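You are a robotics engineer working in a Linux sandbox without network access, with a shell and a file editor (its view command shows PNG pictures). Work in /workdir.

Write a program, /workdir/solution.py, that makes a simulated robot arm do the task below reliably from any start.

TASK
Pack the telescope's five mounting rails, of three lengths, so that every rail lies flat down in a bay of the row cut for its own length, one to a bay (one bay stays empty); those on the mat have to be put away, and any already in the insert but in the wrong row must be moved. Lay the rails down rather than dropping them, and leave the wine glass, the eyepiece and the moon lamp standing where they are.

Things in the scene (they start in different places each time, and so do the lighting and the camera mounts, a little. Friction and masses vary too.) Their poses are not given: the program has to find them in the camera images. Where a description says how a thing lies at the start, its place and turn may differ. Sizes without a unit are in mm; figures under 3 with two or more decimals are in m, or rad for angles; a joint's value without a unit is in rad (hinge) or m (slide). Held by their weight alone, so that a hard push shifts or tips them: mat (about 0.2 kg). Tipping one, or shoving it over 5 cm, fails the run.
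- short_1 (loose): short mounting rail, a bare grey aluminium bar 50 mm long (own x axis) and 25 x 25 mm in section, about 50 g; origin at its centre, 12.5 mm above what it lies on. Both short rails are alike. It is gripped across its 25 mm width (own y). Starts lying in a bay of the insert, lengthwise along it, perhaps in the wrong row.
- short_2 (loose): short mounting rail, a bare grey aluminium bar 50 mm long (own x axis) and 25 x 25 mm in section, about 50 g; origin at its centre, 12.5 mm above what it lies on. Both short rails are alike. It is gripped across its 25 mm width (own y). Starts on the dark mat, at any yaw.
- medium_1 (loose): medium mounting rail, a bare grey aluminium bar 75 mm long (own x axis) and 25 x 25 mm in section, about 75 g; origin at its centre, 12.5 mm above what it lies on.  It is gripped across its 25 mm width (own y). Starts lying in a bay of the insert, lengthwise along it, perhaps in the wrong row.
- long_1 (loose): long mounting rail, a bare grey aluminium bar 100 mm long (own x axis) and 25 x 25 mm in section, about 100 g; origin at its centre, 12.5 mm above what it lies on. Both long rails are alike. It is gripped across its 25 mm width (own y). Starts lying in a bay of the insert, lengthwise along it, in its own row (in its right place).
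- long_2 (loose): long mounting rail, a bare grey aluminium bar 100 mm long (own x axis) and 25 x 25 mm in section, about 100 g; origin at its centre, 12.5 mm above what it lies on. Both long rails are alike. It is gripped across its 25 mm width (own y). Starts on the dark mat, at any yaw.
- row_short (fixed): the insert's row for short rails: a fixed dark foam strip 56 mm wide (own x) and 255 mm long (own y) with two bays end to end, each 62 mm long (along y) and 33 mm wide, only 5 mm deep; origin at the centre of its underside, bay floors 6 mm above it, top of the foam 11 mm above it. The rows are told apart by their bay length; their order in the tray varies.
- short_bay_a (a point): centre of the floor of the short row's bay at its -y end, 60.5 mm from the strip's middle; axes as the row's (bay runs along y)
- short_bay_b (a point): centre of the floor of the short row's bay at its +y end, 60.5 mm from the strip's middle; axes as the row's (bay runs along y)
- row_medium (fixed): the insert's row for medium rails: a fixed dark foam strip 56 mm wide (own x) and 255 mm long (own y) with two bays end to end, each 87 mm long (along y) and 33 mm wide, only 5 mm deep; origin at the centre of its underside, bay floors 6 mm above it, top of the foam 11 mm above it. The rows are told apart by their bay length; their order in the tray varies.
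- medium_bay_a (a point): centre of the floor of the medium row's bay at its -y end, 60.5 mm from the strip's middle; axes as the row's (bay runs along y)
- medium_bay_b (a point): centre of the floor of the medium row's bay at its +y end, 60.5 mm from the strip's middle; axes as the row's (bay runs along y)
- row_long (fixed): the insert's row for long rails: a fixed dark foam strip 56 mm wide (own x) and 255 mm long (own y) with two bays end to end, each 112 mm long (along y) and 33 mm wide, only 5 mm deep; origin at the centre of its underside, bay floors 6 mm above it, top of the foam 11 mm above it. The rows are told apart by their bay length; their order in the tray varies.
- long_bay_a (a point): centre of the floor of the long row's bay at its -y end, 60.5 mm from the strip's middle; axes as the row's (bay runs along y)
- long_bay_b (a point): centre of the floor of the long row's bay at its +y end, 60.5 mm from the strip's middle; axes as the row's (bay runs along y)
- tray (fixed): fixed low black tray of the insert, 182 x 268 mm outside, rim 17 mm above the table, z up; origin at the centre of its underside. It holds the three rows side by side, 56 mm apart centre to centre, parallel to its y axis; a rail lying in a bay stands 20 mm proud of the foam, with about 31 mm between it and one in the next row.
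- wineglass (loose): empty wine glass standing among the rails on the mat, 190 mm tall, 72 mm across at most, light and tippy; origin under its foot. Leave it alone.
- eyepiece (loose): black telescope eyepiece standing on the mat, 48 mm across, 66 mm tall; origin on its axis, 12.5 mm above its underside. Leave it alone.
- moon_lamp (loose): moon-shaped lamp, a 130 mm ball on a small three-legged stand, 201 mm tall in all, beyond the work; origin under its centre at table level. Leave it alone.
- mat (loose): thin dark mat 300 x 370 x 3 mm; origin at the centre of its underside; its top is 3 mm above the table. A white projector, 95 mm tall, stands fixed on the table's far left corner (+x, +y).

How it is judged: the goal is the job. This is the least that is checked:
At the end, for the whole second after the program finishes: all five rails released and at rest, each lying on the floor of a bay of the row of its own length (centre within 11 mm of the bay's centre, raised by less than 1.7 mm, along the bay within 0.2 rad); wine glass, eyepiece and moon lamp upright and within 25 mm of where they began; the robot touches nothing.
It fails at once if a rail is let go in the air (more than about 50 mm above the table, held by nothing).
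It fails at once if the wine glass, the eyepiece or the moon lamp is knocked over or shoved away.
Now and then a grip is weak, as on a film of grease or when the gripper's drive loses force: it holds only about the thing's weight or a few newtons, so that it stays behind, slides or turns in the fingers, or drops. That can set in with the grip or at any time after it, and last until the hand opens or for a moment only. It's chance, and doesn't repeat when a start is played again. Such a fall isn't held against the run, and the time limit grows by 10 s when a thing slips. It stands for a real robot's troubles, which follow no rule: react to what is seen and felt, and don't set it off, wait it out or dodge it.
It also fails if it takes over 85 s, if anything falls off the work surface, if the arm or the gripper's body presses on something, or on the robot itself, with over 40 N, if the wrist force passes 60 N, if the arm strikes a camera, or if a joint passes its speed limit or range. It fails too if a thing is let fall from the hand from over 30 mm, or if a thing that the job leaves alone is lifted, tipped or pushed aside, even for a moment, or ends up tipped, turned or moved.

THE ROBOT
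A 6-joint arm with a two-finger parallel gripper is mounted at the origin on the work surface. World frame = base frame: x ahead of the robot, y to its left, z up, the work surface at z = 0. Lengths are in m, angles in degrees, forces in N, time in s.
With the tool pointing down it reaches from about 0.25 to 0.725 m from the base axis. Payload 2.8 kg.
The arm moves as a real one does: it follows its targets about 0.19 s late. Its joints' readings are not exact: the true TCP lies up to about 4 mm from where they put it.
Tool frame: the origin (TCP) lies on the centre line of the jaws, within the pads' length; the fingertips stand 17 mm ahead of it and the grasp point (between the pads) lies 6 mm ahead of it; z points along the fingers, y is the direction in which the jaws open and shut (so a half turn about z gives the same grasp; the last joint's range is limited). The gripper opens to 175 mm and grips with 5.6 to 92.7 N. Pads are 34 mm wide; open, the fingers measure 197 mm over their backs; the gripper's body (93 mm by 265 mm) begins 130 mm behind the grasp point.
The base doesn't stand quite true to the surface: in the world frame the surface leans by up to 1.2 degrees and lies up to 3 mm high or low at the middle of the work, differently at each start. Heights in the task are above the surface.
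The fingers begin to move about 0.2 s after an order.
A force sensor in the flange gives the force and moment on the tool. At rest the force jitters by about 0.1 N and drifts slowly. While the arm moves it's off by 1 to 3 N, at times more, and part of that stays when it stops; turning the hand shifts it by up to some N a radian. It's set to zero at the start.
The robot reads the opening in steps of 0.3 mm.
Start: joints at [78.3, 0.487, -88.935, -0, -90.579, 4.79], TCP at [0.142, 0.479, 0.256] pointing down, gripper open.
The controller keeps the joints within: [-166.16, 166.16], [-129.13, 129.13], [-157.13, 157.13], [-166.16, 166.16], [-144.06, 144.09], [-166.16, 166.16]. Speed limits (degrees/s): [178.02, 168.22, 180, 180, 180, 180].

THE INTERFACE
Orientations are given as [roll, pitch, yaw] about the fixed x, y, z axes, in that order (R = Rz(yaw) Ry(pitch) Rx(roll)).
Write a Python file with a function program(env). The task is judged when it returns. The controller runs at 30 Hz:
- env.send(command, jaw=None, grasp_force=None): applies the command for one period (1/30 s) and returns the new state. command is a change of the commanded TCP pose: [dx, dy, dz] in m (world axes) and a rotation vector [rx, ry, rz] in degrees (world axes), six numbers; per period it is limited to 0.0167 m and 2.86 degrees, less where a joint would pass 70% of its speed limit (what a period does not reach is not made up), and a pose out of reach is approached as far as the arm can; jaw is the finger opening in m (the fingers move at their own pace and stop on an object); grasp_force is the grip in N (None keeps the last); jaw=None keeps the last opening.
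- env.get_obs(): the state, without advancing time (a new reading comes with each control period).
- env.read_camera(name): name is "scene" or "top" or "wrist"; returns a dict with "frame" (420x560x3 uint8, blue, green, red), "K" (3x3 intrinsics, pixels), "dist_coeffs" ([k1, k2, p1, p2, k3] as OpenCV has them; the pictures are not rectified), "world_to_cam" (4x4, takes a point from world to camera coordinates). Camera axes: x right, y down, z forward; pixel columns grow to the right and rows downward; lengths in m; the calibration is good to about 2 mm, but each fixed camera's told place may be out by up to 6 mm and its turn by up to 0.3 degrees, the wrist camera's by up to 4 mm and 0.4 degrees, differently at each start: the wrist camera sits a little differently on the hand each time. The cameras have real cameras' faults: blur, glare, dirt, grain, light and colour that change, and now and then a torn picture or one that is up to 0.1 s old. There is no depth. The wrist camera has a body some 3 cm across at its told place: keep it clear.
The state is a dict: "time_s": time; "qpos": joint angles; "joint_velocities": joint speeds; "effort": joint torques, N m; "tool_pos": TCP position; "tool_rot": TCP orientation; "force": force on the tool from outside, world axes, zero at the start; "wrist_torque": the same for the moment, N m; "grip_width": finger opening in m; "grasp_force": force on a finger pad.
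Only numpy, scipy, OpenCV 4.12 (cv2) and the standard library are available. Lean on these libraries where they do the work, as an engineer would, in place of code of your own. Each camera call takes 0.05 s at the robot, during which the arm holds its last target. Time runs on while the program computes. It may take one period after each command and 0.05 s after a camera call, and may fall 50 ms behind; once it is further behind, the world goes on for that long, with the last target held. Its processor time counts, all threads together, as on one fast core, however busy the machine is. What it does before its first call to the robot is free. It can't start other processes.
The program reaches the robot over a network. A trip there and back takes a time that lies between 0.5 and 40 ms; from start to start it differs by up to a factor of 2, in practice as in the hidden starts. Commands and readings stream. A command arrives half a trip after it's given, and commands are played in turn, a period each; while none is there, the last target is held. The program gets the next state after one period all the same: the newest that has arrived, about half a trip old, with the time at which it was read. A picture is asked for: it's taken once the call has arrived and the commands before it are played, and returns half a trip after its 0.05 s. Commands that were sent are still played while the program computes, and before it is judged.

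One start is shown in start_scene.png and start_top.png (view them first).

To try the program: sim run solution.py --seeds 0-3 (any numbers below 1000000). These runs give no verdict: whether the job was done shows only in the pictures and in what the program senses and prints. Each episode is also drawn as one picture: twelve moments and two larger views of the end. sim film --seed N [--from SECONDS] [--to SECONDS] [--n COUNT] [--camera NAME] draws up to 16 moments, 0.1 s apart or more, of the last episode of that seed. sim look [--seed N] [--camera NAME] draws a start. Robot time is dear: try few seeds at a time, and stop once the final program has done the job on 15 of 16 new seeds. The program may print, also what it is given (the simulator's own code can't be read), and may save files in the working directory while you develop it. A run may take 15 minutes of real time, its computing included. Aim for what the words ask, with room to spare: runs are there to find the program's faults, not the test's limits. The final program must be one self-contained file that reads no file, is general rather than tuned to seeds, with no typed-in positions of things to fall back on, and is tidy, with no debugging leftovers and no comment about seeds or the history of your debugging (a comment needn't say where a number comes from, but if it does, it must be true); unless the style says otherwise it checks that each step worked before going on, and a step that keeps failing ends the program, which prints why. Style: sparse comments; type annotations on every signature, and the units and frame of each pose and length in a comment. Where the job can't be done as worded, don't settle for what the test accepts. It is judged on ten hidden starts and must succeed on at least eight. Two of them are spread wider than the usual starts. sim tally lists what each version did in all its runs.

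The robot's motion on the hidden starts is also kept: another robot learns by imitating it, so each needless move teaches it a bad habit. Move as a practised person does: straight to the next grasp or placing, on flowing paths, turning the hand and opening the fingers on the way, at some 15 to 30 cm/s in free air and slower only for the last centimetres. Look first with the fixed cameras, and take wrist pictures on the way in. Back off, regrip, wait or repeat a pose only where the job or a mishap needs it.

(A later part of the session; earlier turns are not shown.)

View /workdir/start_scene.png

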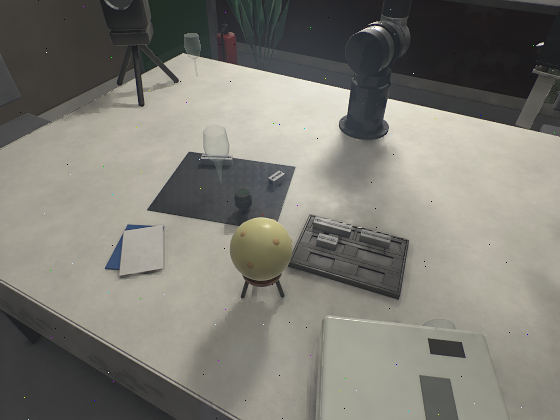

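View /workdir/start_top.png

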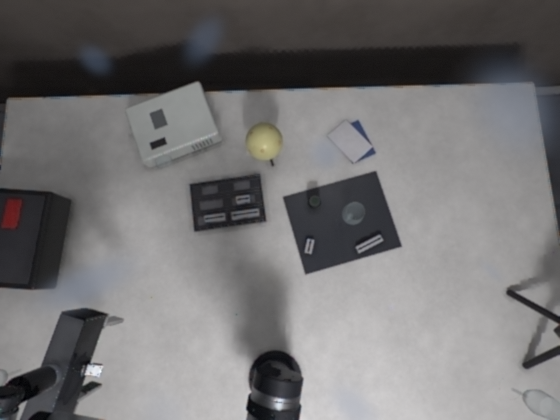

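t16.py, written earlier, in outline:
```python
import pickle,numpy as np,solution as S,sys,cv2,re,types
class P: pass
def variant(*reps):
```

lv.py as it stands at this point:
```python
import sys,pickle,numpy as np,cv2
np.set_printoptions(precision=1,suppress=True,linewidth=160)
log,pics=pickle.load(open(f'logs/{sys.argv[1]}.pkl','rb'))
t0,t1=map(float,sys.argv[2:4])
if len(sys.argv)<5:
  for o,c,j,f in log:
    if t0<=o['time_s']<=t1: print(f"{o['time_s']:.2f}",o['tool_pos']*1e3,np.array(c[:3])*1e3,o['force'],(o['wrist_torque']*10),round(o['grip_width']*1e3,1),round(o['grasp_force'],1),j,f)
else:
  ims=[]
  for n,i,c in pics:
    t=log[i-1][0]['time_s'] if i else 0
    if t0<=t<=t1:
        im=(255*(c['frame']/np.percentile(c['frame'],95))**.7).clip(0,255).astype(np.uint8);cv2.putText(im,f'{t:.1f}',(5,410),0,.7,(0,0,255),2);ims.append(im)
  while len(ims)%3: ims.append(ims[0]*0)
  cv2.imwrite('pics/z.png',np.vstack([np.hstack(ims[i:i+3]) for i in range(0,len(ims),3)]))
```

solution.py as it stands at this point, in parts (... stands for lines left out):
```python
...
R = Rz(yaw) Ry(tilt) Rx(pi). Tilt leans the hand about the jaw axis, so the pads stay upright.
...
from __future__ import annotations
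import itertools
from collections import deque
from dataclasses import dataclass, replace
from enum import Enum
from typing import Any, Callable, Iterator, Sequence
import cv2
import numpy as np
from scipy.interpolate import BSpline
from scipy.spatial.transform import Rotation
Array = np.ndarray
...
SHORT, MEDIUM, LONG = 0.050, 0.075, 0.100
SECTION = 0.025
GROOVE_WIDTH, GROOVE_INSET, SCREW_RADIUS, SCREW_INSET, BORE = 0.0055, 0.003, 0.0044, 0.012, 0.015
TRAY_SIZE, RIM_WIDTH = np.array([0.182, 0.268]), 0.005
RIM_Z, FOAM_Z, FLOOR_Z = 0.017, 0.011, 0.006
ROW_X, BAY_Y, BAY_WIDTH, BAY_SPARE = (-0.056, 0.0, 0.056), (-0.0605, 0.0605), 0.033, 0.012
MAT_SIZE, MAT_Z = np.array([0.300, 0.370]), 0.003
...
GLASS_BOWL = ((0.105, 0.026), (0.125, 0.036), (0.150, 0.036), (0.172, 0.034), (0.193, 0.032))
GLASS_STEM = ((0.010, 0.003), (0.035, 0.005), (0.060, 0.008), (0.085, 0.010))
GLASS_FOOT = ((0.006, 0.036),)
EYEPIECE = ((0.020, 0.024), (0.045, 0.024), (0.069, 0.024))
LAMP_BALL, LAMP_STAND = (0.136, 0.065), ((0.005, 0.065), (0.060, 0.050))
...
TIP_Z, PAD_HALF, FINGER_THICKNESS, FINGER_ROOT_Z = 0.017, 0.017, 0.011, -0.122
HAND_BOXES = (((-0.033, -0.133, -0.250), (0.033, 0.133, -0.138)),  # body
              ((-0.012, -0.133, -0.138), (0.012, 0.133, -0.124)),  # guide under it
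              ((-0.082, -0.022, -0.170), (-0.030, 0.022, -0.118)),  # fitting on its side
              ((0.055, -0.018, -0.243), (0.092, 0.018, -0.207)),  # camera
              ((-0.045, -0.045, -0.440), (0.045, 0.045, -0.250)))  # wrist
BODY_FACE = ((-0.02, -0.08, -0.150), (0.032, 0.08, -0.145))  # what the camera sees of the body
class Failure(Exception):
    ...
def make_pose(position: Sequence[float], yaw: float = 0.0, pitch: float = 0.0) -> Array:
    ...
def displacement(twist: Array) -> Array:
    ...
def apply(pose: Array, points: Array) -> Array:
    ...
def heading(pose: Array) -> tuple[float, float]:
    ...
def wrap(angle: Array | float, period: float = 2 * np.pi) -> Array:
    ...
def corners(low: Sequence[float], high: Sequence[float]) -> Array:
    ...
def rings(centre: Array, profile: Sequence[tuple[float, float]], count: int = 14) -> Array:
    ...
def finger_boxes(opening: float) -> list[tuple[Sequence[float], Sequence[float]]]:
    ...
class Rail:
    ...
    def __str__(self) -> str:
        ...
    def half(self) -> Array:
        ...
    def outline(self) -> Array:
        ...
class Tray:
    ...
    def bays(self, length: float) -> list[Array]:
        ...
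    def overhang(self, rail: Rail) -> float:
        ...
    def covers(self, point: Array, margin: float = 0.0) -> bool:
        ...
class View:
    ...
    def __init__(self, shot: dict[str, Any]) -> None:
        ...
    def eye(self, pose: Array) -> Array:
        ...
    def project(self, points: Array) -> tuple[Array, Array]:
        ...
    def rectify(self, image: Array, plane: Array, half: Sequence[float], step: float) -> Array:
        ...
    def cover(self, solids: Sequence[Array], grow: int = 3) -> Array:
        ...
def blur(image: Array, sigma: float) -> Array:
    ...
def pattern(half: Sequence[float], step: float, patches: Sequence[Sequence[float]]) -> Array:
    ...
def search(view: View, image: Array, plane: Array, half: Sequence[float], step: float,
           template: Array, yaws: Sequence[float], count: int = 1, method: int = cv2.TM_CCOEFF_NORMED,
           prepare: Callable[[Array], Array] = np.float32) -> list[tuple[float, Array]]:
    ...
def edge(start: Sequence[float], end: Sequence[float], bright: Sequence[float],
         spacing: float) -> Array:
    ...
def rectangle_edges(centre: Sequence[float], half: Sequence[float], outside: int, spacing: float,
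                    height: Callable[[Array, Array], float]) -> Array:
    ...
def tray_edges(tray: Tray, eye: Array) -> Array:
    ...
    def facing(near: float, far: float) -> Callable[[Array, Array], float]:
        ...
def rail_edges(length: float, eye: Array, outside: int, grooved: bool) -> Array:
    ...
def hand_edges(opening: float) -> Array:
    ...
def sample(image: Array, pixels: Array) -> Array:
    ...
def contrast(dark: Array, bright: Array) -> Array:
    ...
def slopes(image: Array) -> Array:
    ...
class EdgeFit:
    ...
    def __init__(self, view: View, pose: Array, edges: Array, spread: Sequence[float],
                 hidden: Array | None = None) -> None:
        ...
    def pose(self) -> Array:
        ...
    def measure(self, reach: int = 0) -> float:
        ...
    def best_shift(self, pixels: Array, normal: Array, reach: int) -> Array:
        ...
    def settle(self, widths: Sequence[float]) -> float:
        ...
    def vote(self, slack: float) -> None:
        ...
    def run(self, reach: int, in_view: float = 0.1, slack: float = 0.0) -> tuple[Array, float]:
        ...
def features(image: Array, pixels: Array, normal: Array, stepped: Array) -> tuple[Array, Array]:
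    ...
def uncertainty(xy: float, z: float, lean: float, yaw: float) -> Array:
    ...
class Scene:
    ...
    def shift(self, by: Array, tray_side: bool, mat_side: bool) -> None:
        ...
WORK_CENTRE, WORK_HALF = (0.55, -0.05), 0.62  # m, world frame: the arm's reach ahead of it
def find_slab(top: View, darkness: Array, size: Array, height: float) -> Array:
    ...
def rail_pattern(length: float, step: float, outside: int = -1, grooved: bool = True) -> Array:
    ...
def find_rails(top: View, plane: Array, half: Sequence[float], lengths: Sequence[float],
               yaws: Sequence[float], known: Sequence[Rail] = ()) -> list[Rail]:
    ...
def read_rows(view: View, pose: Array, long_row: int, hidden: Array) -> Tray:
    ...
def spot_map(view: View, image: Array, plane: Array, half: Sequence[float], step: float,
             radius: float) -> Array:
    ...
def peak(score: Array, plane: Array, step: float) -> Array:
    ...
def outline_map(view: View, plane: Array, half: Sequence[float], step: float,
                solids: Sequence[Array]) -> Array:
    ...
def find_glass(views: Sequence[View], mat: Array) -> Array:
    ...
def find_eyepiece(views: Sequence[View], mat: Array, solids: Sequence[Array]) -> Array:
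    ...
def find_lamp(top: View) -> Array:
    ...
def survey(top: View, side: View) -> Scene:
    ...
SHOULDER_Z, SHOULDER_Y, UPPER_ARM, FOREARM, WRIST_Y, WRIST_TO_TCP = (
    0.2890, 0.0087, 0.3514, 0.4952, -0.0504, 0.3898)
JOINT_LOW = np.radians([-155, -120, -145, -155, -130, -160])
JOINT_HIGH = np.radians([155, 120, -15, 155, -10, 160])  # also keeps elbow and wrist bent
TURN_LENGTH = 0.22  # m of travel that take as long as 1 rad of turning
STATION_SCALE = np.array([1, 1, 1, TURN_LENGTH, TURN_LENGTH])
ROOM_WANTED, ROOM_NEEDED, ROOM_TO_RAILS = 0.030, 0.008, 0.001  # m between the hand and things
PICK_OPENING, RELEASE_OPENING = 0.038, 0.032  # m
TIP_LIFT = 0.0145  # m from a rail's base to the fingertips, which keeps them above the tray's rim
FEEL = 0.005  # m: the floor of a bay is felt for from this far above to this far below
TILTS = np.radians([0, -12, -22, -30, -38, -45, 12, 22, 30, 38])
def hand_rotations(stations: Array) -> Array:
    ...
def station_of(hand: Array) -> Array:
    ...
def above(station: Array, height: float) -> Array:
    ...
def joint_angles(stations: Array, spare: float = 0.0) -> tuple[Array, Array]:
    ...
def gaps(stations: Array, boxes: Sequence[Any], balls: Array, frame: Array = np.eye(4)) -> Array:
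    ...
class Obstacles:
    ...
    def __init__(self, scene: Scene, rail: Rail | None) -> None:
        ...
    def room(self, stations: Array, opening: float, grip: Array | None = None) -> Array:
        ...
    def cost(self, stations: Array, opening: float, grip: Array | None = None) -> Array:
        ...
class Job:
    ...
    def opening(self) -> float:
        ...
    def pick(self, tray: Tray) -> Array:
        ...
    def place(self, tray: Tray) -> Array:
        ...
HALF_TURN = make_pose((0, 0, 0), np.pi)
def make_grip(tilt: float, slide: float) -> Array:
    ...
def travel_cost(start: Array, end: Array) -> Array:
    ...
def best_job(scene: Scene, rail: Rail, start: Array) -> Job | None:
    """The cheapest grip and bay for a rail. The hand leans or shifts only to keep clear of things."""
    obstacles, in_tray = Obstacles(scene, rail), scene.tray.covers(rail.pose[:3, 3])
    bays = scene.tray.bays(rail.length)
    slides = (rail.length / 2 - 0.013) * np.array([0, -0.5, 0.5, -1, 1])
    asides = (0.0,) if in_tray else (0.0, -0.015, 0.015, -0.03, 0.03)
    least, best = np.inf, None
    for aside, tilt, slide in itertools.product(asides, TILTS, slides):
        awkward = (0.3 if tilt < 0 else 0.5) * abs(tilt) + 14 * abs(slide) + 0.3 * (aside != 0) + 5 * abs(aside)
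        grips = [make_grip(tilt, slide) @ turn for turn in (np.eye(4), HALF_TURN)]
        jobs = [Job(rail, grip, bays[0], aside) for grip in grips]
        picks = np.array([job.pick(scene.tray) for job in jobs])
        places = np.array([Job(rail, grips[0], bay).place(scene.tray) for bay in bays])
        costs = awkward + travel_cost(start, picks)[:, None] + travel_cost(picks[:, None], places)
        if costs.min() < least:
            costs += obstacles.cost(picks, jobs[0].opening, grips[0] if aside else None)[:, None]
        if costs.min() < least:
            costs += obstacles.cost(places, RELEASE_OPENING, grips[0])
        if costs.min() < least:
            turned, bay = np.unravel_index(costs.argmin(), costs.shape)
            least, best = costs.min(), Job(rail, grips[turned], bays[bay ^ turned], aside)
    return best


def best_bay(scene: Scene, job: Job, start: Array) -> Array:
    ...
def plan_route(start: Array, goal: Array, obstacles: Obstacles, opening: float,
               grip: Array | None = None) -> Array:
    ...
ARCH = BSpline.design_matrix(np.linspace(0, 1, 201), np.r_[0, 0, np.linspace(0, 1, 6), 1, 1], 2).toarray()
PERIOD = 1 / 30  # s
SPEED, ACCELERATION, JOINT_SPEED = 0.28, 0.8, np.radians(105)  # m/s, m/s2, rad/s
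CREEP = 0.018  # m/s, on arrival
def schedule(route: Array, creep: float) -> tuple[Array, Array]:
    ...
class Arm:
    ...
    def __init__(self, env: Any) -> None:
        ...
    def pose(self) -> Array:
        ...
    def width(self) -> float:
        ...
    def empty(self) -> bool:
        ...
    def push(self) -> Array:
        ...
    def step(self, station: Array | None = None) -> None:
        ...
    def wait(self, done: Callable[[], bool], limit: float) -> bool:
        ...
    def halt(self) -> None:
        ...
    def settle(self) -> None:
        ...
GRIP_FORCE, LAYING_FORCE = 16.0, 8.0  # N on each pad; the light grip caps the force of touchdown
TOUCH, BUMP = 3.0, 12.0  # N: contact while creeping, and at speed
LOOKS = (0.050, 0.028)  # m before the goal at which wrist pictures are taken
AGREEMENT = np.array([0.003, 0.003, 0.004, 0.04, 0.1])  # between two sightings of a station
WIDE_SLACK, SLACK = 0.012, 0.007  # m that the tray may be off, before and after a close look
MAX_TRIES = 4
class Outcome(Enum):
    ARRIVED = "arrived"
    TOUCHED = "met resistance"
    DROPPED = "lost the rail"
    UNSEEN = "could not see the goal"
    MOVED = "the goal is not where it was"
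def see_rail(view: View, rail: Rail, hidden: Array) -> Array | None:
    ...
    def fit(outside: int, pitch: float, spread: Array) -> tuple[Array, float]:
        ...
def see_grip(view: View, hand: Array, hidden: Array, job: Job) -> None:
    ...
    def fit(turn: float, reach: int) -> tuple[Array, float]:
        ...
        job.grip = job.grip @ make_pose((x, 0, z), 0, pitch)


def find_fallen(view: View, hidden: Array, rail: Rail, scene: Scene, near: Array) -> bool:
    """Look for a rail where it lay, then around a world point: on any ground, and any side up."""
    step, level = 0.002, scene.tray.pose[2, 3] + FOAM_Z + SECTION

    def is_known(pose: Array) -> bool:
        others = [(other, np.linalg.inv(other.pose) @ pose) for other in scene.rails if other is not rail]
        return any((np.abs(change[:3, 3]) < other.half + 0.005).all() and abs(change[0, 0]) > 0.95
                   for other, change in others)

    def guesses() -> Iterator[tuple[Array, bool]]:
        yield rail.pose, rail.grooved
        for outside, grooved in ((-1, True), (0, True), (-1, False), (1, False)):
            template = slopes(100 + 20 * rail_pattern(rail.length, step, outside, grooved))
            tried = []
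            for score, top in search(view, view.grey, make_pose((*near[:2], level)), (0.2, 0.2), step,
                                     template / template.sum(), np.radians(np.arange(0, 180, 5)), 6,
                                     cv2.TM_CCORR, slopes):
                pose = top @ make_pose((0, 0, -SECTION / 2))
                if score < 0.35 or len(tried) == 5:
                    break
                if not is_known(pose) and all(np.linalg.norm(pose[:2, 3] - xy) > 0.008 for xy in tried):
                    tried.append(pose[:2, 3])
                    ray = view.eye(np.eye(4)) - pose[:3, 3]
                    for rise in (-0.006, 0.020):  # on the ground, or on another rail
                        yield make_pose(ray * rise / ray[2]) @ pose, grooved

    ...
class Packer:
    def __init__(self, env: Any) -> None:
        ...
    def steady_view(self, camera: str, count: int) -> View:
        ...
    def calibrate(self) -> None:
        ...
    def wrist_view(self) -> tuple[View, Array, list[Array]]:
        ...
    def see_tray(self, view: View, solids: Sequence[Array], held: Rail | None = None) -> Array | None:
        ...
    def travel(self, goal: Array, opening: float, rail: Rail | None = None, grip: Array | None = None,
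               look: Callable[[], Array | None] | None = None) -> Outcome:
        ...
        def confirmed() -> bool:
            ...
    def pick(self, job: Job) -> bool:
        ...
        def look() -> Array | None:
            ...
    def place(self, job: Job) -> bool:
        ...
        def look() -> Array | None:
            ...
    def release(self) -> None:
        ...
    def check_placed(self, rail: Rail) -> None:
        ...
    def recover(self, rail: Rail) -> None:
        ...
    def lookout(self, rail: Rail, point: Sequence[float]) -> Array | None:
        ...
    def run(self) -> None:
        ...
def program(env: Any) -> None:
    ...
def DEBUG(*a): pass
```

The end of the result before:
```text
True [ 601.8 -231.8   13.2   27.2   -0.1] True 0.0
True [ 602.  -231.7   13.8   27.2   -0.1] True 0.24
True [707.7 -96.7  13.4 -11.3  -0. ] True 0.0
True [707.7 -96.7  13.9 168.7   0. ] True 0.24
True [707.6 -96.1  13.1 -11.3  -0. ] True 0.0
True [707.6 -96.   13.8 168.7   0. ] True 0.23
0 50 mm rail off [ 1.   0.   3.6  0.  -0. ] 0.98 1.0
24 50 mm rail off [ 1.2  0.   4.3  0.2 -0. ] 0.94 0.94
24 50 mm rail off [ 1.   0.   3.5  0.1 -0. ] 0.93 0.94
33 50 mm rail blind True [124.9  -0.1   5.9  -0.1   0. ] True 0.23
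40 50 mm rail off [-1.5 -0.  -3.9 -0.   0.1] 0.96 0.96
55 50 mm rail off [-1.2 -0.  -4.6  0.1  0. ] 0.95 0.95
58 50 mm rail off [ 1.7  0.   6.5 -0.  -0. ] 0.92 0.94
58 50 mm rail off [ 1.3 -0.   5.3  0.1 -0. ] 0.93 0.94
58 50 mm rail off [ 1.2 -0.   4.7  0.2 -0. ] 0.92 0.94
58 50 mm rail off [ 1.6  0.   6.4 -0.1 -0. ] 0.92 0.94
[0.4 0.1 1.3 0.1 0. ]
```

```bash
cd /workdir && cat > t19.py <<'E'
from t16 import *
R=[]
for n in 'ab': R+=pickle.load(open(f'set2_{n}.pkl','rb'))[2]
for tag,m in (('.004',variant()),('.012',variant(('flat, aslant = uncertainty(0.01, 0.004','flat, aslant = uncertainty(0.01, 0.012')))):
  print(tag)
  for k,g in enumerate(R):
    r=m.Rail(g['rail'].length,g['rail'].pose);true=m.see_rail(g['view'],r,g['hidden'])
    if true is None or r.length>.06: continue
    z=[]
    for dz in(-.008,-.004,0,.004,.008):
        r.pose=true@m.make_pose((0,0,dz));p=m.see_rail(g['view'],r,g['hidden']);z.append(np.nan if p is None else p[2,3]*1e3)
    print(k,g['name'],round(g['t'],1),np.array(z),end=' | ' if k%2 else '\n')
E
export OMP_NUM_THREADS=1 OPENBLAS_NUM_THREADS=1; python3 t19.py
```

```text
.004
0 174d1 3.1 [22.5 23.9 25.2 26.7 28.6]
1 174d1 3.3 [18.1 19.1 20.3 21.5 22.8] | 2 174d1 7.9 [28.1 29.5 30.2 30.9 31.6]
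6 174d1 15.6 [10.9 12.2 13.3 14.5 16. ]
7 174d1 15.9 [13.  13.6 14.4 15.1 16. ] | 8 174d1 21.5 [28.6 30.2 31.1 32.  33.4]
24 4d030 2.4 [19.1 21.2 23.3 25.6 27.8]
25 4d030 2.7 [19.9 21.  22.1 23.4 24.5] | 26 4d030 7.1 [19.6 20.5 21.3 21.8 22.6]
31 4d030 18.5 [11.2 12.3 13.7 15.5 17.1] | 32 4d030 18.8 [12.2 13.1 14.2 15.1 16. ]
33 4d030 28.2 [18.1 19.1 19.6 20.3 21.1] | 34 b00fe 2.9 [18.3 19.6 21.1 22.3 24. ]
35 b00fe 3.1 [17.8 18.4 19.5 20.7 21.7] | 36 b00fe 7.8 [16.9 17.7 18.  19.  19.9]
40 b00fe 17.6 [4.  5.3 6.5 7.7 8.4]
41 b00fe 17.9 [4.9 5.8 6.6 7.4 8. ] | 42 b00fe 23.4 [19.9 20.5 21.  21.5 22.1]
43 ec920 3.0 [19.8 20.8 21.9 22.8 23.9] | 44 ec920 3.2 [16.9 17.5 18.4 19.8 20.2]
45 ec920 7.9 [20.2 20.8 21.6 22.5 23.3] | 55 ec920 23.2 [ 5.1  7.   9.  10.6 11.8] | 56 ec920 23.4 [ 6.9  8.2  9.7 10.4 11.5]
57 ec920 28.6 [24.8 25.8 26.4 27.2 27.8] | 58 b3ca9 2.6 [25.  27.2 29.2 31.  32.5]
59 b3ca9 2.9 [17.9 19.  19.8 20.8 21.8] | 60 b3ca9 2.9 [17.3 18.3 19.4 20.5 21.4]
61 b3ca9 7.8 [21.5 21.8 22.6 23.4 24.2] | 65 b3ca9 18.9 [11.7 12.7 13.6 14.6 15.3] | 66 b3ca9 19.2 [14.2 14.6 15.7 16.7 17.3]
67 b3ca9 26.9 [20.3 20.9 21.8 22.5 22.9] | 68 7cc20 3.0 [20.7 22.  23.4 24.9 26.5]
69 7cc20 3.2 [19.1 19.9 20.5 21.8 23. ] | 70 7cc20 7.7 [18.6 19.6 20.5 21.  22. ]
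79 7cc20 26.7 [ 6.3  8.1  9.7 11.  12.3] | 80 7cc20 27.0 [ 8.2  8.9  9.8 10.5 11.1]
81 7cc20 33.7 [20.3 21.1 21.9 22.5 23. ] | .012
0 174d1 3.1 [25.8 26.  26.1 26.3 26.8]
1 174d1 3.3 [20.1 20.3 20.5 20.7 20.8] | 2 174d1 7.9 [30.3 30.5 30.6 30.8 30.7]
6 174d1 15.6 [12.8 13.  13.2 13.5 13.8]
7 174d1 15.9 [14.4 14.1 14.4 14.3 14.4] | 8 174d1 21.5 [31.6 31.5 31.7 32.2 32.3]
24 4d030 2.4 [24.1 24.4 24.8 25.4 26. ]
25 4d030 2.7 [22.1 22.3 22.5 22.3 23. ] | 26 4d030 7.1 [20.9 21.3 21.4 20.9 21.1]
31 4d030 18.5 [13.2 13.5 13.7 14.2 14.3] | 32 4d030 18.8 [13.9 13.9 14.2 14.3 14.4]
33 4d030 28.2 [19.6 19.7 19.5 19.6 20. ] | 34 b00fe 2.9 [21.1 21.1 21.5 22.1 21.5]
35 b00fe 3.1 [19.4 19.5 19.6 20.  20.1] | 36 b00fe 7.8 [18.1 18.2 18.  18.2 18.3]
40 b00fe 17.6 [5.9 6.  6.2 6.4 6.6]
41 b00fe 17.9 [6.2 6.4 6.5 6.7 6.6] | 42 b00fe 23.4 [21.  21.  21.  21.2 21.3]
43 ec920 3.0 [21.2 22.1 22.1 22.  21.9] | 44 ec920 3.2 [18.  18.2 18.5 18.8 18.9]
45 ec920 7.9 [21.4 21.5 21.6 21.8 22. ] | 55 ec920 23.2 [6.8 6.9 7.6 8.  8.2] | 56 ec920 23.4 [8.7 8.6 9.3 8.9 9.6]
57 ec920 28.6 [26.5 26.6 26.6 26.6 26.6] | 58 b3ca9 2.6 [31.  31.4 31.9 31.7 32. ]
59 b3ca9 2.9 [19.8 19.7 19.9 20.2 20.3] | 60 b3ca9 2.9 [19.4 19.3 19.4 19.9 20. ]
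61 b3ca9 7.8 [22.4 22.6 22.7 22.9 22.9] | 65 b3ca9 18.9 [13.1 13.3 13.4 13.6 13.6] | 66 b3ca9 19.2 [15.5 15.4 15.6 15.7 15.8]
67 b3ca9 26.9 [21.7 21.5 21.8 21.8 21.8] | 68 7cc20 3.0 [23.7 23.9 24.  24.5 24.5]
69 7cc20 3.2 [20.9 20.4 20.7 21.1 21.1] | 70 7cc20 7.7 [20.1 20.3 20.5 20.5 20.5]
79 7cc20 26.7 [8.6 8.9 9.2 9.5 9.6] | 80 7cc20 27.0 [9.4 9.5 9.7 9.8 9.5]
81 7cc20 33.7 [21.8 21.9 22.  22.1 22.2] |
```

```bash
cd /workdir && sed -i 's/flat, aslant = uncertainty(0.01, 0.004/flat, aslant = uncertainty(0.01, 0.006/' solution.py && cat > mis.py <<'E'

_place=Packer.place; DONE=[]
def place(self,job):
    tray,arm,rail=self.scene.tray,self.arm,job.rail
    if rail in DONE or len(DONE)>=len(PLAN): return _place(self,job)
    kind=PLAN[len(DONE)];DONE.append(rail)
    if kind=='rim': spot=make_pose((-0.097,0.0,RIM_Z+0.0125+0.006),0.5)
    if kind=='roll': spot=make_pose((-0.0985,0.05,RIM_Z+0.0125+0.012),np.pi/2)
    if kind=='top':
        o=[r for r in self.scene.rails if r.packed and r.length==LONG][0];p=apply(np.linalg.inv(tray.pose),o.pose[:3,3])
        spot=make_pose((p[0]-np.sign(p[0]+1e-3)*0.018,p[1],0.031+0.0125+0.006),0.3)
    if kind=='foam': spot=job.bay@make_pose((0.004,0.002,0.012),0.35)
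    opts=[station_of(tray.pose@spot@t@np.linalg.inv(job.grip)) for t in (np.eye(4),HALF_TURN)]
    goal=min(opts,key=lambda s:abs(s[3]-arm.target[3]))
    DEBUG('MISLAY',kind,_show(tray.pose@spot))
    for s in schedule(plan_route(arm.target,goal,Obstacles(self.scene,rail),SECTION,job.grip),0.004)[0]:
        arm.step(s)
        if arm.empty: return False
    arm.settle();arm.opening=0.045;arm.wait(lambda:False,0.6)
    for k in range(15): arm.step(goal+(0,0,0.004*(k+1),0,0))
    return False
Packer.place=place
E
(cat solution.py tail.py mis.py; echo "PLAN=['rim','roll','top']") > dbg.py; sim run dbg.py --seeds 201 2>&1 | grep -v 'rail None' | cut -c1-170
```

```text
seed 201: ran (34.5 s, 2.87 s of it while the program computed)
  peaks (forces smoothed over 0.04 s; joint_speed as a share of its limit): {'wrist_N': 14.04, 'joint_speed': 0.56}
  printed:
    log e5c0a
    0.0 rows [0.73, 0.9] [ 1. -1.]
    0.0 job 50 mm rail [526.9 160.9  37.5  93.1  -0. ] [473.  166.5  37.5  93.1  -0. ]
    3.0    rail [524.9 160.9  19.3  92.8  -0. ] 1.0
    3.2    rail [525.  160.8  19.8  93.2  -0. ] 1.0
    4.3 MISLAY rim [433.4 103.9  36.8  31.7  -0. ]
    8.6    rail [406.8  90.9   9.9   0.8  -0. ] 0.8
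    8.6 found [406.8  90.9   9.9] [ 0.8 -0. ] True
    8.6    rail [532.5  46.2  18.   93.3  -0. ] 1.0
    8.6    rail [590.4  50.6  16.6  93.1   0. ] 1.0
    8.6 job 50 mm rail [406.8  90.9  28.9   0.8  -0. ] [477.5  45.7  38.8 -87.    0. ]
    9.8    rail [405.5  90.7   5.2   1.1  -0. ] 0.77
    10.1    rail [406.1  90.8   8.    1.1  -0. ] 1.0
    13.1    grip 1.0 [ 0.  -0.1 -0. ] [-0.  -0.8]
    13.1    tray [529.8 109.3   0.5   3.5   0. ] 0.79 z 108
    13.4    grip 1.0 [ 0.1 -0.2 -0.2] [ 0.  -1.2]
    13.4    tray [530.1 109.2   0.5   3.4   0. ] 0.77 z 85
    14.5 touch Outcome.TOUCHED 0.0 [0.4 0.2]
    14.8 job 50 mm rail [ 441.7 -170.9   41.   -24.   -22. ] [470.6 166.3  43.2 -86.6 -22. ]
    15.4    tray [530.2 109.2   0.    3.5   0. ] 0.78 z 64
    15.4    rail [478.1  45.4  19.1 -86.4  -0. ] 0.99
    15.4 check -3.9 [-55.9 -60.5  19.1]
    16.8    rail [ 445.2 -172.1    9.8  156.2   -0. ] 1.0
    17.1    rail [ 445.2 -172.4    9.8  156.1   -0. ] 1.0
    18.1 MISLAY roll [428.8 153.2  42.   93.4  -0. ]
    23.0    rail [586.   58.5  21.   76.3  29.1] 0.24
    23.0 found [586.   58.5  21. ] [76.3 29.1] True
    23.0    rail [533.1  44.6  14.4  93.1  -0. ] 1.0
    23.0    rail [478.4  41.8  12.5 -87.1   0. ] 1.0
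    23.0 job 50 mm rail [ 589.6   68.7   46.3 -102.9  -41. ] [470.6 166.3  41.2 -86.6 -12. ]
    24.5    rail [587.1  62.3  19.6  93.   -0. ] 0.82
    reaching for the 50 mm rail: the goal is not where it was
    25.0    rail [587.9  56.4  18.2  96.3  21.8] 0.68
    25.0 found [587.9  56.4  18.2] [96.3 21.8] True
    25.0    rail [530.3  43.5  15.4  93.7   0. ] 1.0
    25.0    rail [473.9  40.5  12.7 -85.9   0. ] 0.96
    25.0    rail [ 572.5 -318.1   -0.1   60.8   -0.1] 0.81
    25.0 job 50 mm rail [587.5  63.5  43.7 -83.7 -21.8] [470.6 166.3  38.  -86.6   0. ]
    26.1    rail [588.6  59.   15.4  94.1  20.7] 0.8
    26.4    rail [588.3  62.1  18.8  93.4   9.7] 0.78
    26.4    rail [588.3  61.9  17.8  93.3  10.1] 0.81
    reaching for the 50 mm rail: the goal is not where it was
    26.9    rail [588.2  62.3  19.6  93.3   8.6] 0.73
    26.9    rail [479.3  46.6  24.8  89.4  -9.5] 0.72
    26.9    rail [483.9  49.4  33.6  86.3 -16.3] 0.88
    26.9 found [483.9  49.4  33.6] [ 86.3 -16.3] True
    26.9    rail [531.4  45.9  17.8  93.6   0. ] 1.0
    26.9    rail [588.9  51.2  18.7  93.4  -0. ] 1.0
    26.9 job 50 mm rail [482.2  44.1  51.8 -93.7  16.3] [470.6 166.3  38.  -86.6   0. ]
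    28.6    rail [478.7  46.1  20.5  93.    0. ] 1.0
    reaching for the 50 mm rail: the goal is not where it was
    29.1    rail [478.8  47.1  17.6  93.2  -0. ] 1.0
    29.1    rail [583.1  57.   33.6  87.1   8.8] 0.21
    29.1    rail [596.7  47.9   8.5  96.1  -7. ] 0.78
    29.1    rail [590.   42.3  22.9  95.6  -7.9] 0.41
    29.1    rail [597.8  62.4   4.3  95.9  -6.2] 0.66
    29.1    rail [596.5  75.3   7.6  98.6 -12.7] 0.88
    32.7    rail [478.   45.5  19.2  93.3   0. ] 1.0
    32.7    rail [590.2  65.4  17.2  90.    5.2] 0.27
    32.7    rail [592.1  35.8  15.5  84.9  19.1] 0.27
    32.7 found [592.1  35.8  15.5] [84.9 19.1] True
    32.7    rail [532.7  47.5  18.7  93.2  -0. ] 1.0
    32.7    rail [478.   45.7  17.8 -86.6  -0. ] 1.0
    stopped: the 50 mm rail is still not packed after 4 tries
seed 201 drawn, picture: /workdir/pics/film_32_201.png
1 run
```

```bash
cd /workdir && python3 lv.py e5c0a 5 33 p && python3 -c "
import cv2;a=cv2.imread('pics/z.png');print(a.shape);cv2.imwrite('pics/z.png',np.vstack([a[:420],a[840:1260],a[-840:]]) if (np:=__import__('numpy')) else 0)"
```

View /workdir/pics/z.png

```text
(2520, 1680, 3)
```

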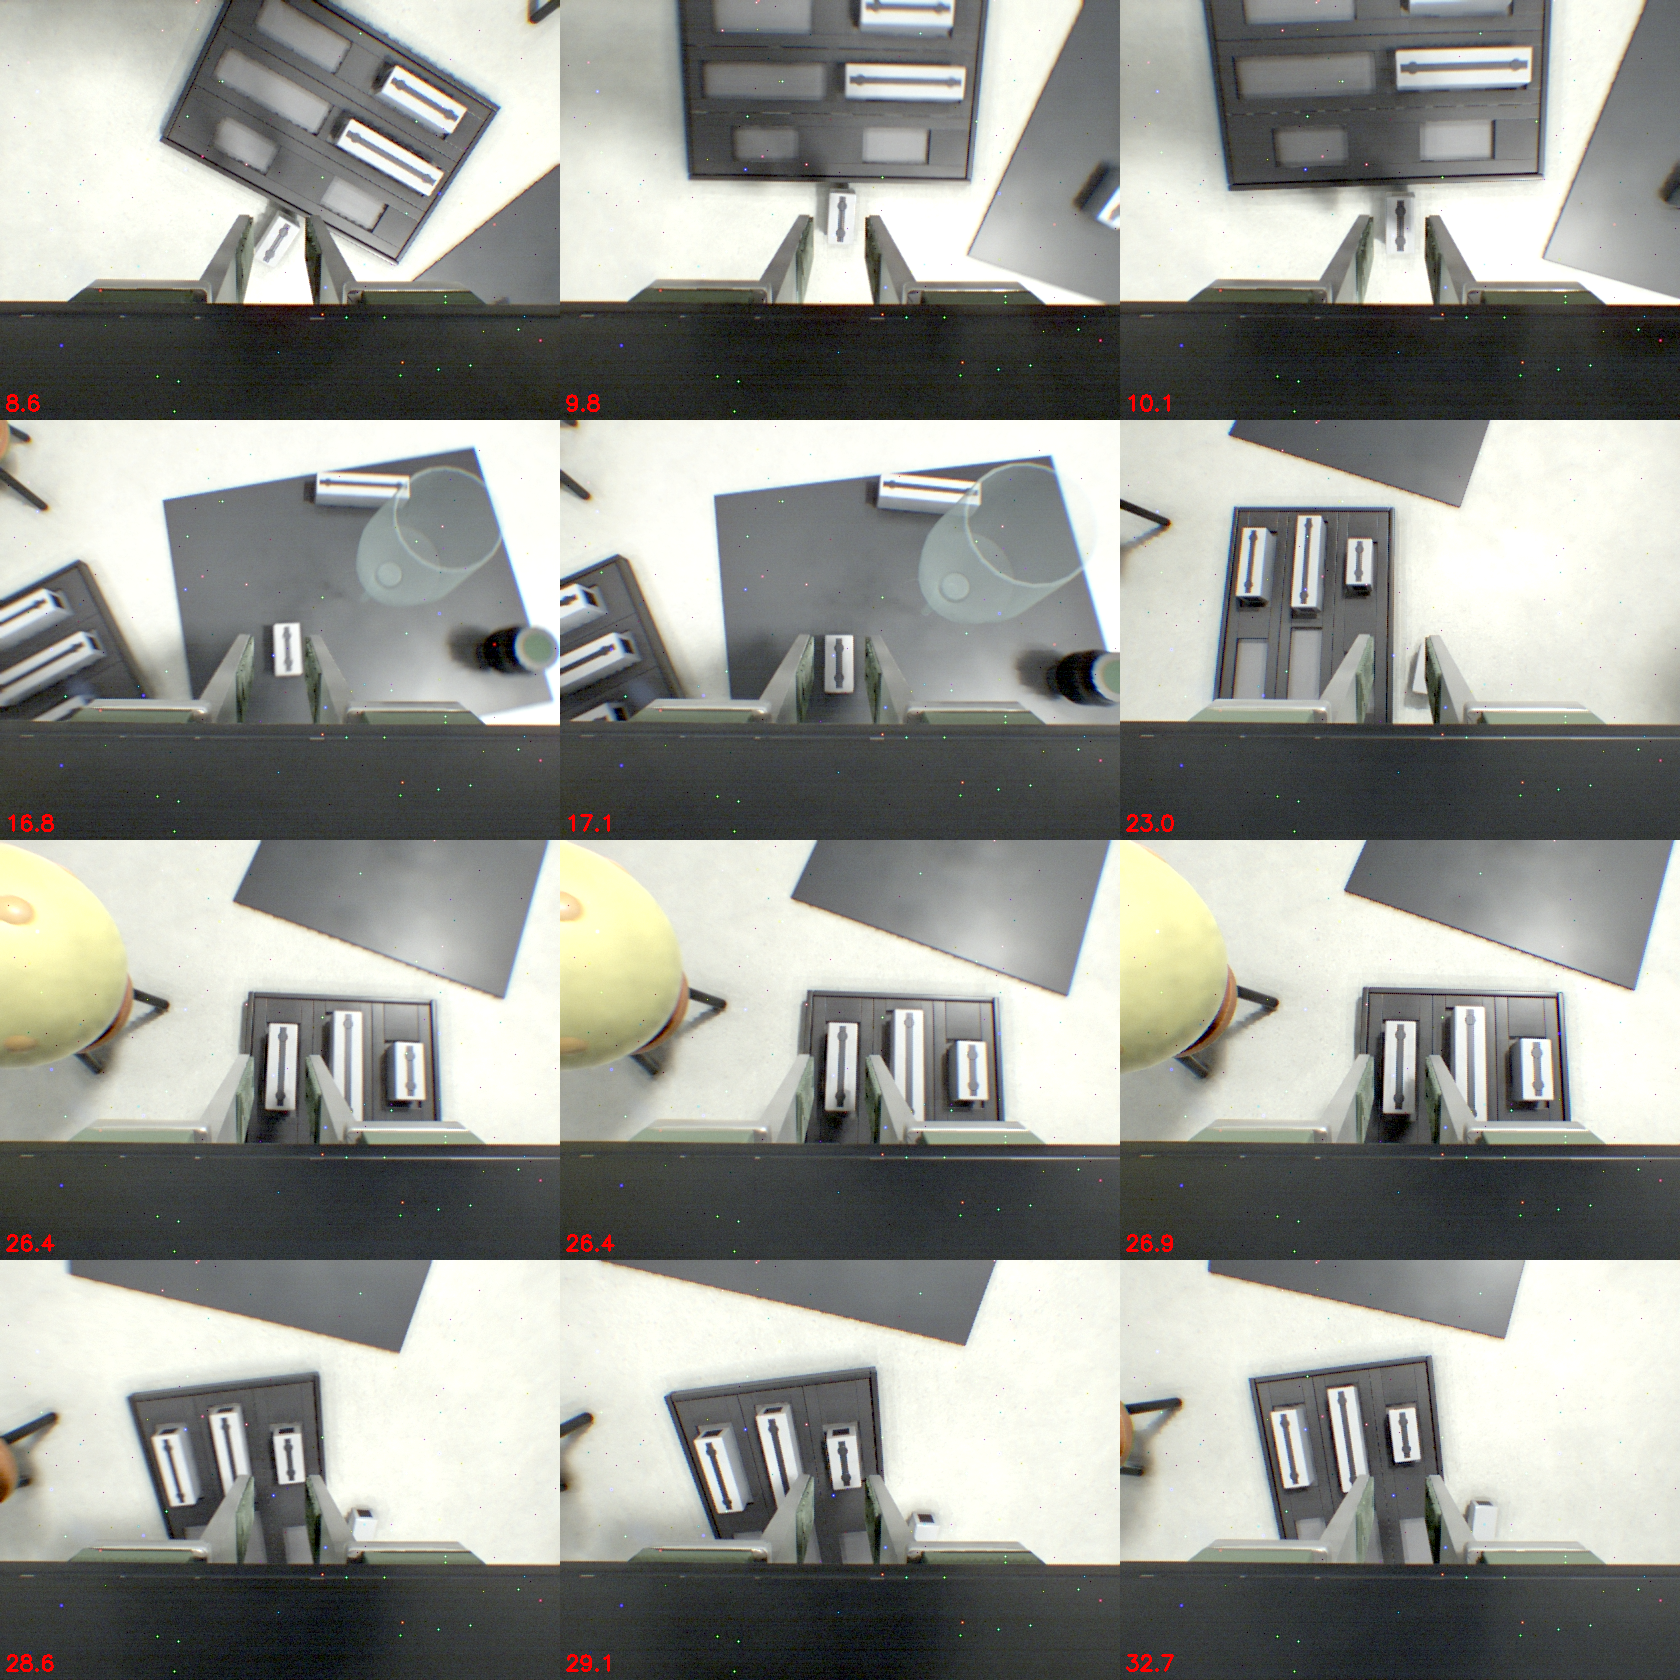

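```bash
cd /workdir && python3 - <<'E'
s=open('solution.py').read()
a=s.index('    def is_known(');b=s.index('    def guesses(')
s=s[:a]+'''    def is_known(pose: Array) -> bool:
        return any((np.abs(apply(np.linalg.inv(other.pose), pose[:3, 3])) < other.half + 0.006).all()
                   for other in scene.rails if other is not rail)

'''+s[b:]
s=s.replace('''                if not is_known(pose) and all(np.linalg.norm(pose[:2, 3] - xy) > 0.008 for xy in tried):
                    tried.append(pose[:2, 3])
                    ray = view.eye(np.eye(4)) - pose[:3, 3]
''','''                if not lies_along(pose) and all(np.linalg.norm(pose[:2, 3] - xy) > 0.008 for xy in tried):
                    tried.append(pose[:2, 3])
                    ray = view.eye(np.eye(4)) - pose[:3, 3]
''')
s=s.replace('''    def is_known(pose: Array) -> bool:
        return any((np.abs(apply(np.linalg.inv(other.pose), pose[:3, 3])) < other.half + 0.006).all()
                   for other in scene.rails if other is not rail)
''','''    def is_known(pose: Array, alignment: float = 0.0) -> bool:
        """Whether a pose is inside another rail, and in line with it at least by this cosine."""
        others = [(other, np.linalg.inv(other.pose) @ pose) for other in scene.rails if other is not rail]
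        return any((np.abs(change[:3, 3]) < other.half + 0.006).all() and abs(change[0, 0]) >= alignment
                   for other, change in others)
''').replace('not lies_along(pose)','not is_known(pose, 0.95)')
open('solution.py','w').write(s)
E
(cat solution.py tail.py mis.py; echo "PLAN=['top','foam','roll']") > dbg.py; sim run dbg.py --seeds 202 2>&1 | grep -v 'rail None' | cut -c1-170
```

```text
seed 202: ran (45.23 s, 1.18 s of it while the program computed)
  peaks (forces smoothed over 0.04 s; joint_speed as a share of its limit): {'wrist_N': 15.76, 'joint_speed': 0.58}
  printed:
    log 7081d
    0.0 rows [0.68, 0.84] [0. 1.]
    0.0 job 50 mm rail [504.  351.3  37.5  95.5  -0. ] [448.7 338.   37.5  96.5  -0. ]
    2.6    rail [501.1 351.8  20.   96.5  -0. ] 1.0
    2.9    rail [501.1 351.3  19.6  96.9  -0. ] 1.0
    3.9 MISLAY top [496.7 225.5  50.6  23.7  -0. ]
    8.4    rail [464.3 214.8  15.3  12.4  -7.7] 0.7
    8.4 found [464.3 214.8  15.3] [12.4 -7.7] True
    8.4    rail [514.2 230.1  20.8  96.9  -0. ] 1.0
    8.4 job 50 mm rail [461.8 214.3  40.8  12.4  -7.7] [459.4 217.8  38.6  96.5  -0. ]
    9.4    rail [466.7 216.3  16.7  12.4  -7.8] 0.99
    9.7    rail [467.9 216.3  23.9  12.6  -8.5] 0.72
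    12.6    grip 1.0 [-0.   0.1  0.2] [-0.1 -0.7]
    12.6    tray [452.2 279.8   0.3   7.    0. ] 0.72 z 116
    12.9    grip 1.0 [0.1 0.1 0.1] [-0.1 -1.2]
    12.9    tray [452.3 279.7  -0.2   6.8   0. ] 0.81 z 86
    14.0 touch Outcome.TOUCHED 1.7 [0.3 0.3]
    14.3 job 100 mm rail [ 565.  -142.2   38.7   44.3   12. ] [500.7 346.4  40.5  96.8  12. ]
    14.8    tray [452.3 279.9   0.2   6.8   0. ] 0.64 z 64
    14.8    rail [460.  219.3  17.8  97.   -0. ] 1.0
    14.8 check -3.4 [  0.5 -61.1  17.6]
    16.7    rail [ 565.7 -140.4    9.    44.3   -0.1] 1.0
    16.9    rail [ 565.5 -140.4    9.3   44.4    0. ] 1.0
    18.0 MISLAY foam [498.3 350.1  30.3 116.9  -0. ]
    23.4    rail [498.2 349.9  23.3 117.    0.1] 1.0
    23.4 found [498.2 349.9  23.3] [117.    0.1] True
    23.4 job 100 mm rail [498.2 349.9  42.3 117.    0.1] [500.7 346.4  37.3  96.8  -0. ]
    24.5    rail [498.1 350.8  23.3 116.9   0. ] 1.0
    24.7    rail [498.  351.1  24.9 117.    0. ] 1.0
    27.0    grip 1.0 [ 0.6  0.1 -0.6] [ 0.1 -0.9]
    27.0    tray [451.6 280.8   0.5   6.7   0. ] 0.76 z 116
    27.3    grip 1.0 [ 0.6  0.1 -0.7] [ 0. -1.]
    27.3    tray [451.3 280.4   0.9   6.6   0. ] 0.76 z 82
    28.3 touch Outcome.TOUCHED 3.7 [0.3 0.3]
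    28.5 job 50 mm rail [ 645.  -176.    31.5  -25.7   12. ] [445.8 328.6  41.5 -83.4  12. ]
    29.3    tray [451.7 280.5   1.5   6.8   0. ] 0.69 z 67
    29.3    rail [500.6 347.1  18.7  96.6   0. ] 1.0
    29.3 check -3.4 [56.4 60.3 17.2]
    32.1    rail [ 635.4 -168.2    9.5  -26.3   -0. ] 0.95
    32.4    rail [ 634.4 -167.7    7.8  -25.6    0. ] 0.95
    33.5 MISLAY roll [347.7 318.8  42.4  96.6  -0. ]
    34.3    rail [ 634.6 -167.5    8.4  -27.3    0. ] 0.99
    34.3 found [ 634.6 -167.5    8.4] [-27.3   0. ] True
    34.3 job 50 mm rail [ 630.8 -148.7   34.5  -27.3  -45. ] [443.  352.4  45.4 -83.4 -45. ]
    36.3    rail [ 638.  -171.2    6.7  -27.3   -0. ] 1.0
    36.5    rail [ 637.7 -171.     8.3  -27.3    0. ] 1.0
    40.6    grip 0.72 [ 1.9 -1.  -0.2] [-0.4  0.5]
    40.6    tray [450.3 281.8  -0.6   7.   -0. ] 0.64 z 104
    40.9    grip 0.72 [ 1.6 -1.   0.4] [-0.4  0.9]
    40.9    tray [451.1 281.4  -0.2   6.8   0. ] 0.81 z 87
    42.1 touch Outcome.TOUCHED 0.4 [0.1 0.1]
    42.8    tray [451.3 280.8  -0.5   6.8   0. ] 0.81 z 69
    42.8    rail [443.5 338.6  17.5 -86.7   0. ] 1.0
    42.8 check -1.6 [-0.8 58.3 18.1]
    all five rails lie in bays of their own rows
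seed 202 drawn, picture: /workdir/pics/film_33_202.png
1 run
```

```bash
cd /workdir && python3 lv.py 7081d 34 43 p; sim tally | tail -5
```

View /workdir/pics/z.png

```text
version 7, dbg.py: 3 runs, on seeds 0-2; peak wrist force 18 N, highest fall 0 mm, largest shift of a thing to be left alone 0 mm
version 8, dbg.py: 3 runs, on seeds 106,116,136; peak wrist force 16 N, highest fall 0 mm, largest shift of a thing to be left alone 0 mm
version 9, dbg.py: 1 runs, on seeds 201; peak wrist force 14 N, highest fall 5 mm, largest shift of a thing to be left alone 0 mm
version 10, dbg.py: 1 runs, on seeds 202; peak wrist force 16 N, highest fall 3 mm, largest shift of a thing to be left alone 0 mm
The program as it stands hasn't run.
```

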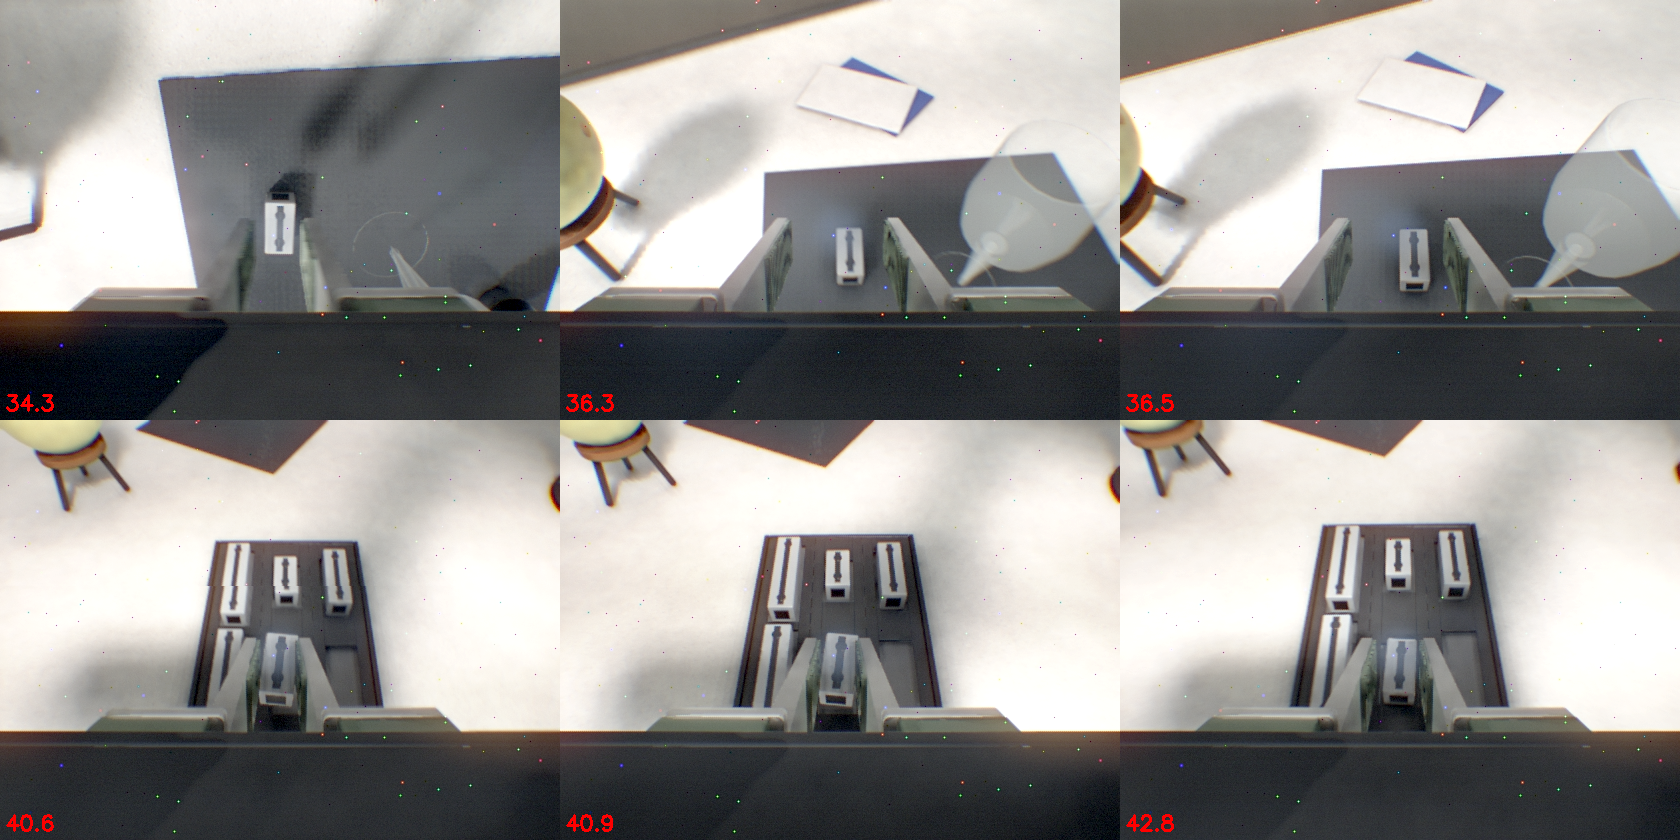

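```bash
cd /workdir && python3 - <<'E'
s=open('solution.py').read()
a='''        awkward = (0.3 if tilt < 0 else 0.5) * abs(tilt) + 14 * abs(slide) + 0.3 * (aside != 0) + 5 * abs(aside)
'''
assert a in s
s=s.replace(a,'''        awkward = (0.3 if tilt < 0 else 0.5) * abs(tilt) + 14 * abs(slide)
        if aside:  # the corner of a leaning pad skews the rail as it draws it in
            awkward += 0.3 + 5 * abs(aside) + tilt ** 2
''')
open('solution.py','w').write(s)
m=open('mis.py').read()
m=m.replace("    if kind=='foam'","""    if kind=='roll2':
        o=[r for r in self.scene.rails if r.packed and r.length==LONG][0];p=apply(np.linalg.inv(tray.pose),o.pose[:3,3])
        spot=make_pose((p[0]-np.sign(p[0]+1e-3)*0.019,p[1],0.031+0.0125+0.012),np.pi/2)
    if kind=='foam'""")
open('mis.py','w').write(m)
E
(cat solution.py tail.py mis.py; echo "PLAN=['roll2','roll']") > dbg.py; sim run dbg.py --seeds 203 2>&1 | grep -v 'rail None' | cut -c1-170
```

```text
seed 203: ran (35.9 s, 7.55 s of it while the program computed)
  peaks (forces smoothed over 0.04 s; joint_speed as a share of its limit): {'wrist_N': 2.7, 'joint_speed': 0.29}
  printed:
    log c47dd
    0.0 rows [0.69, 0.88] [0. 1.]
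    0.0 job 75 mm rail [502.7 174.6  37.5  81.    0. ] [449.3 179.5  37.5  81.    0. ]
    2.8    rail [504.  169.2  22.1  80.7  -0. ] 1.0
    3.1    rail [504.  168.3  20.3  80.8   0. ] 1.0
    4.2 MISLAY roll2 [502.2  42.   57.3  81.    0. ]
    8.0    rail [437.8 164.8  17.6  80.9  -0. ] 0.76
    8.0 found [437.8 164.8  17.6] [80.9 -0. ] True
    8.0    rail [483.9  46.   22.7  81.   -0. ] 1.0
    8.0    rail [430.2  52.9  21.6  81.   -0. ] 1.0
    8.0 job 50 mm rail [430.2  52.9  40.6  81.   -0. ] [542.3  36.2  39.3  81.    0. ]
    9.1    rail [430.4  53.   22.1  81.   -0. ] 1.0
    9.4    rail [430.4  52.9  22.6  80.5  -0. ] 1.0
    10.4 MISLAY roll [407.  169.5  43.3  81.    0. ]
    14.3    rail [539.5 167.3  47.9  78.8   5.3] 0.6
    14.3 found [539.5 167.3  47.9] [78.8  5.3] False
    14.3 job 75 mm rail [437.8 164.8  39.3  80.9  -0. ] [450.6 173.2  39.3  81.    0. ]
    reaching for the 75 mm rail: could not see the goal
    17.2    rail [420.2 183.4  16.2  81.8  26.5] 0.54
    17.2 found [420.2 183.4  16.2] [81.8 26.5] True
    17.2    rail [537.5 167.8  55.1  77.4   8.6] 0.63
    17.2 job 75 mm rail [421.7 191.7  45.4  81.8  26.5] [450.6 173.2  39.3  81.    0. ]
    reaching for the 75 mm rail: could not see the goal
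    20.1    rail [448.9 173.3  20.6  78.9  24. ] 0.74
    20.1 found [448.9 173.3  20.6] [78.9 24. ] False
    20.1    tray [495.  104.3   2.3  -9.2  -0. ] 0.62 z 71
    20.1    rail [449.  171.   17.4  78.7  23.3] 0.71
    20.1 check -1.7 [-56.   58.5  15.1]
    20.1 job 50 mm rail [538.  170.6  73.9  77.4   8.6] [561.2 155.7  39.3  81.    0. ]
    reaching for the 50 mm rail: could not see the goal
    23.9    rail [513.5 194.4  21.1  82.5  10.2] 0.74
    23.9 found [513.5 194.4  21.1] [82.5 10.2] False
    23.9    rail [449.3 173.9   6.4  83.6   7.9] 0.62
    23.9 job 50 mm rail [514.1 197.8  42.2  82.5  10.2] [561.2 155.7  39.3  81.    0. ]
    reaching for the 50 mm rail: could not see the goal
    27.1    rail [454.6 184.6  12.1  83.3  10.4] 0.62
    30.6    rail [430.4 227.6  15.8  80.7  -0. ] 0.88
    30.6 found [430.4 227.6  15.8] [80.7 -0. ] True
    30.6    rail [451.8 176.2   5.2  84.9  21.3] 0.7
    30.6 job 50 mm rail [430.4 227.6  39.3  80.7  -0. ] [561.2 155.7  39.3  81.    0. ]
    32.5    rail [426.4 225.3  15.7  81.6  23.8] 0.62
    32.5    rail [427.2 229.9  15.   80.7  -0. ] 0.88
    reaching for the 50 mm rail: could not see the goal
    33.4    rail [516.3 184.5 -13.1  78.5   8.5] 0.58
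    33.4    rail [502.3 203.8  58.8  78.8   7.5] 0.53
    33.4 found [502.3 203.8  58.8] [78.8  7.5] False
    stopped: the 50 mm rail is still not packed after 4 tries
seed 203 drawn, picture: /workdir/pics/film_34_203.png
1 run
```

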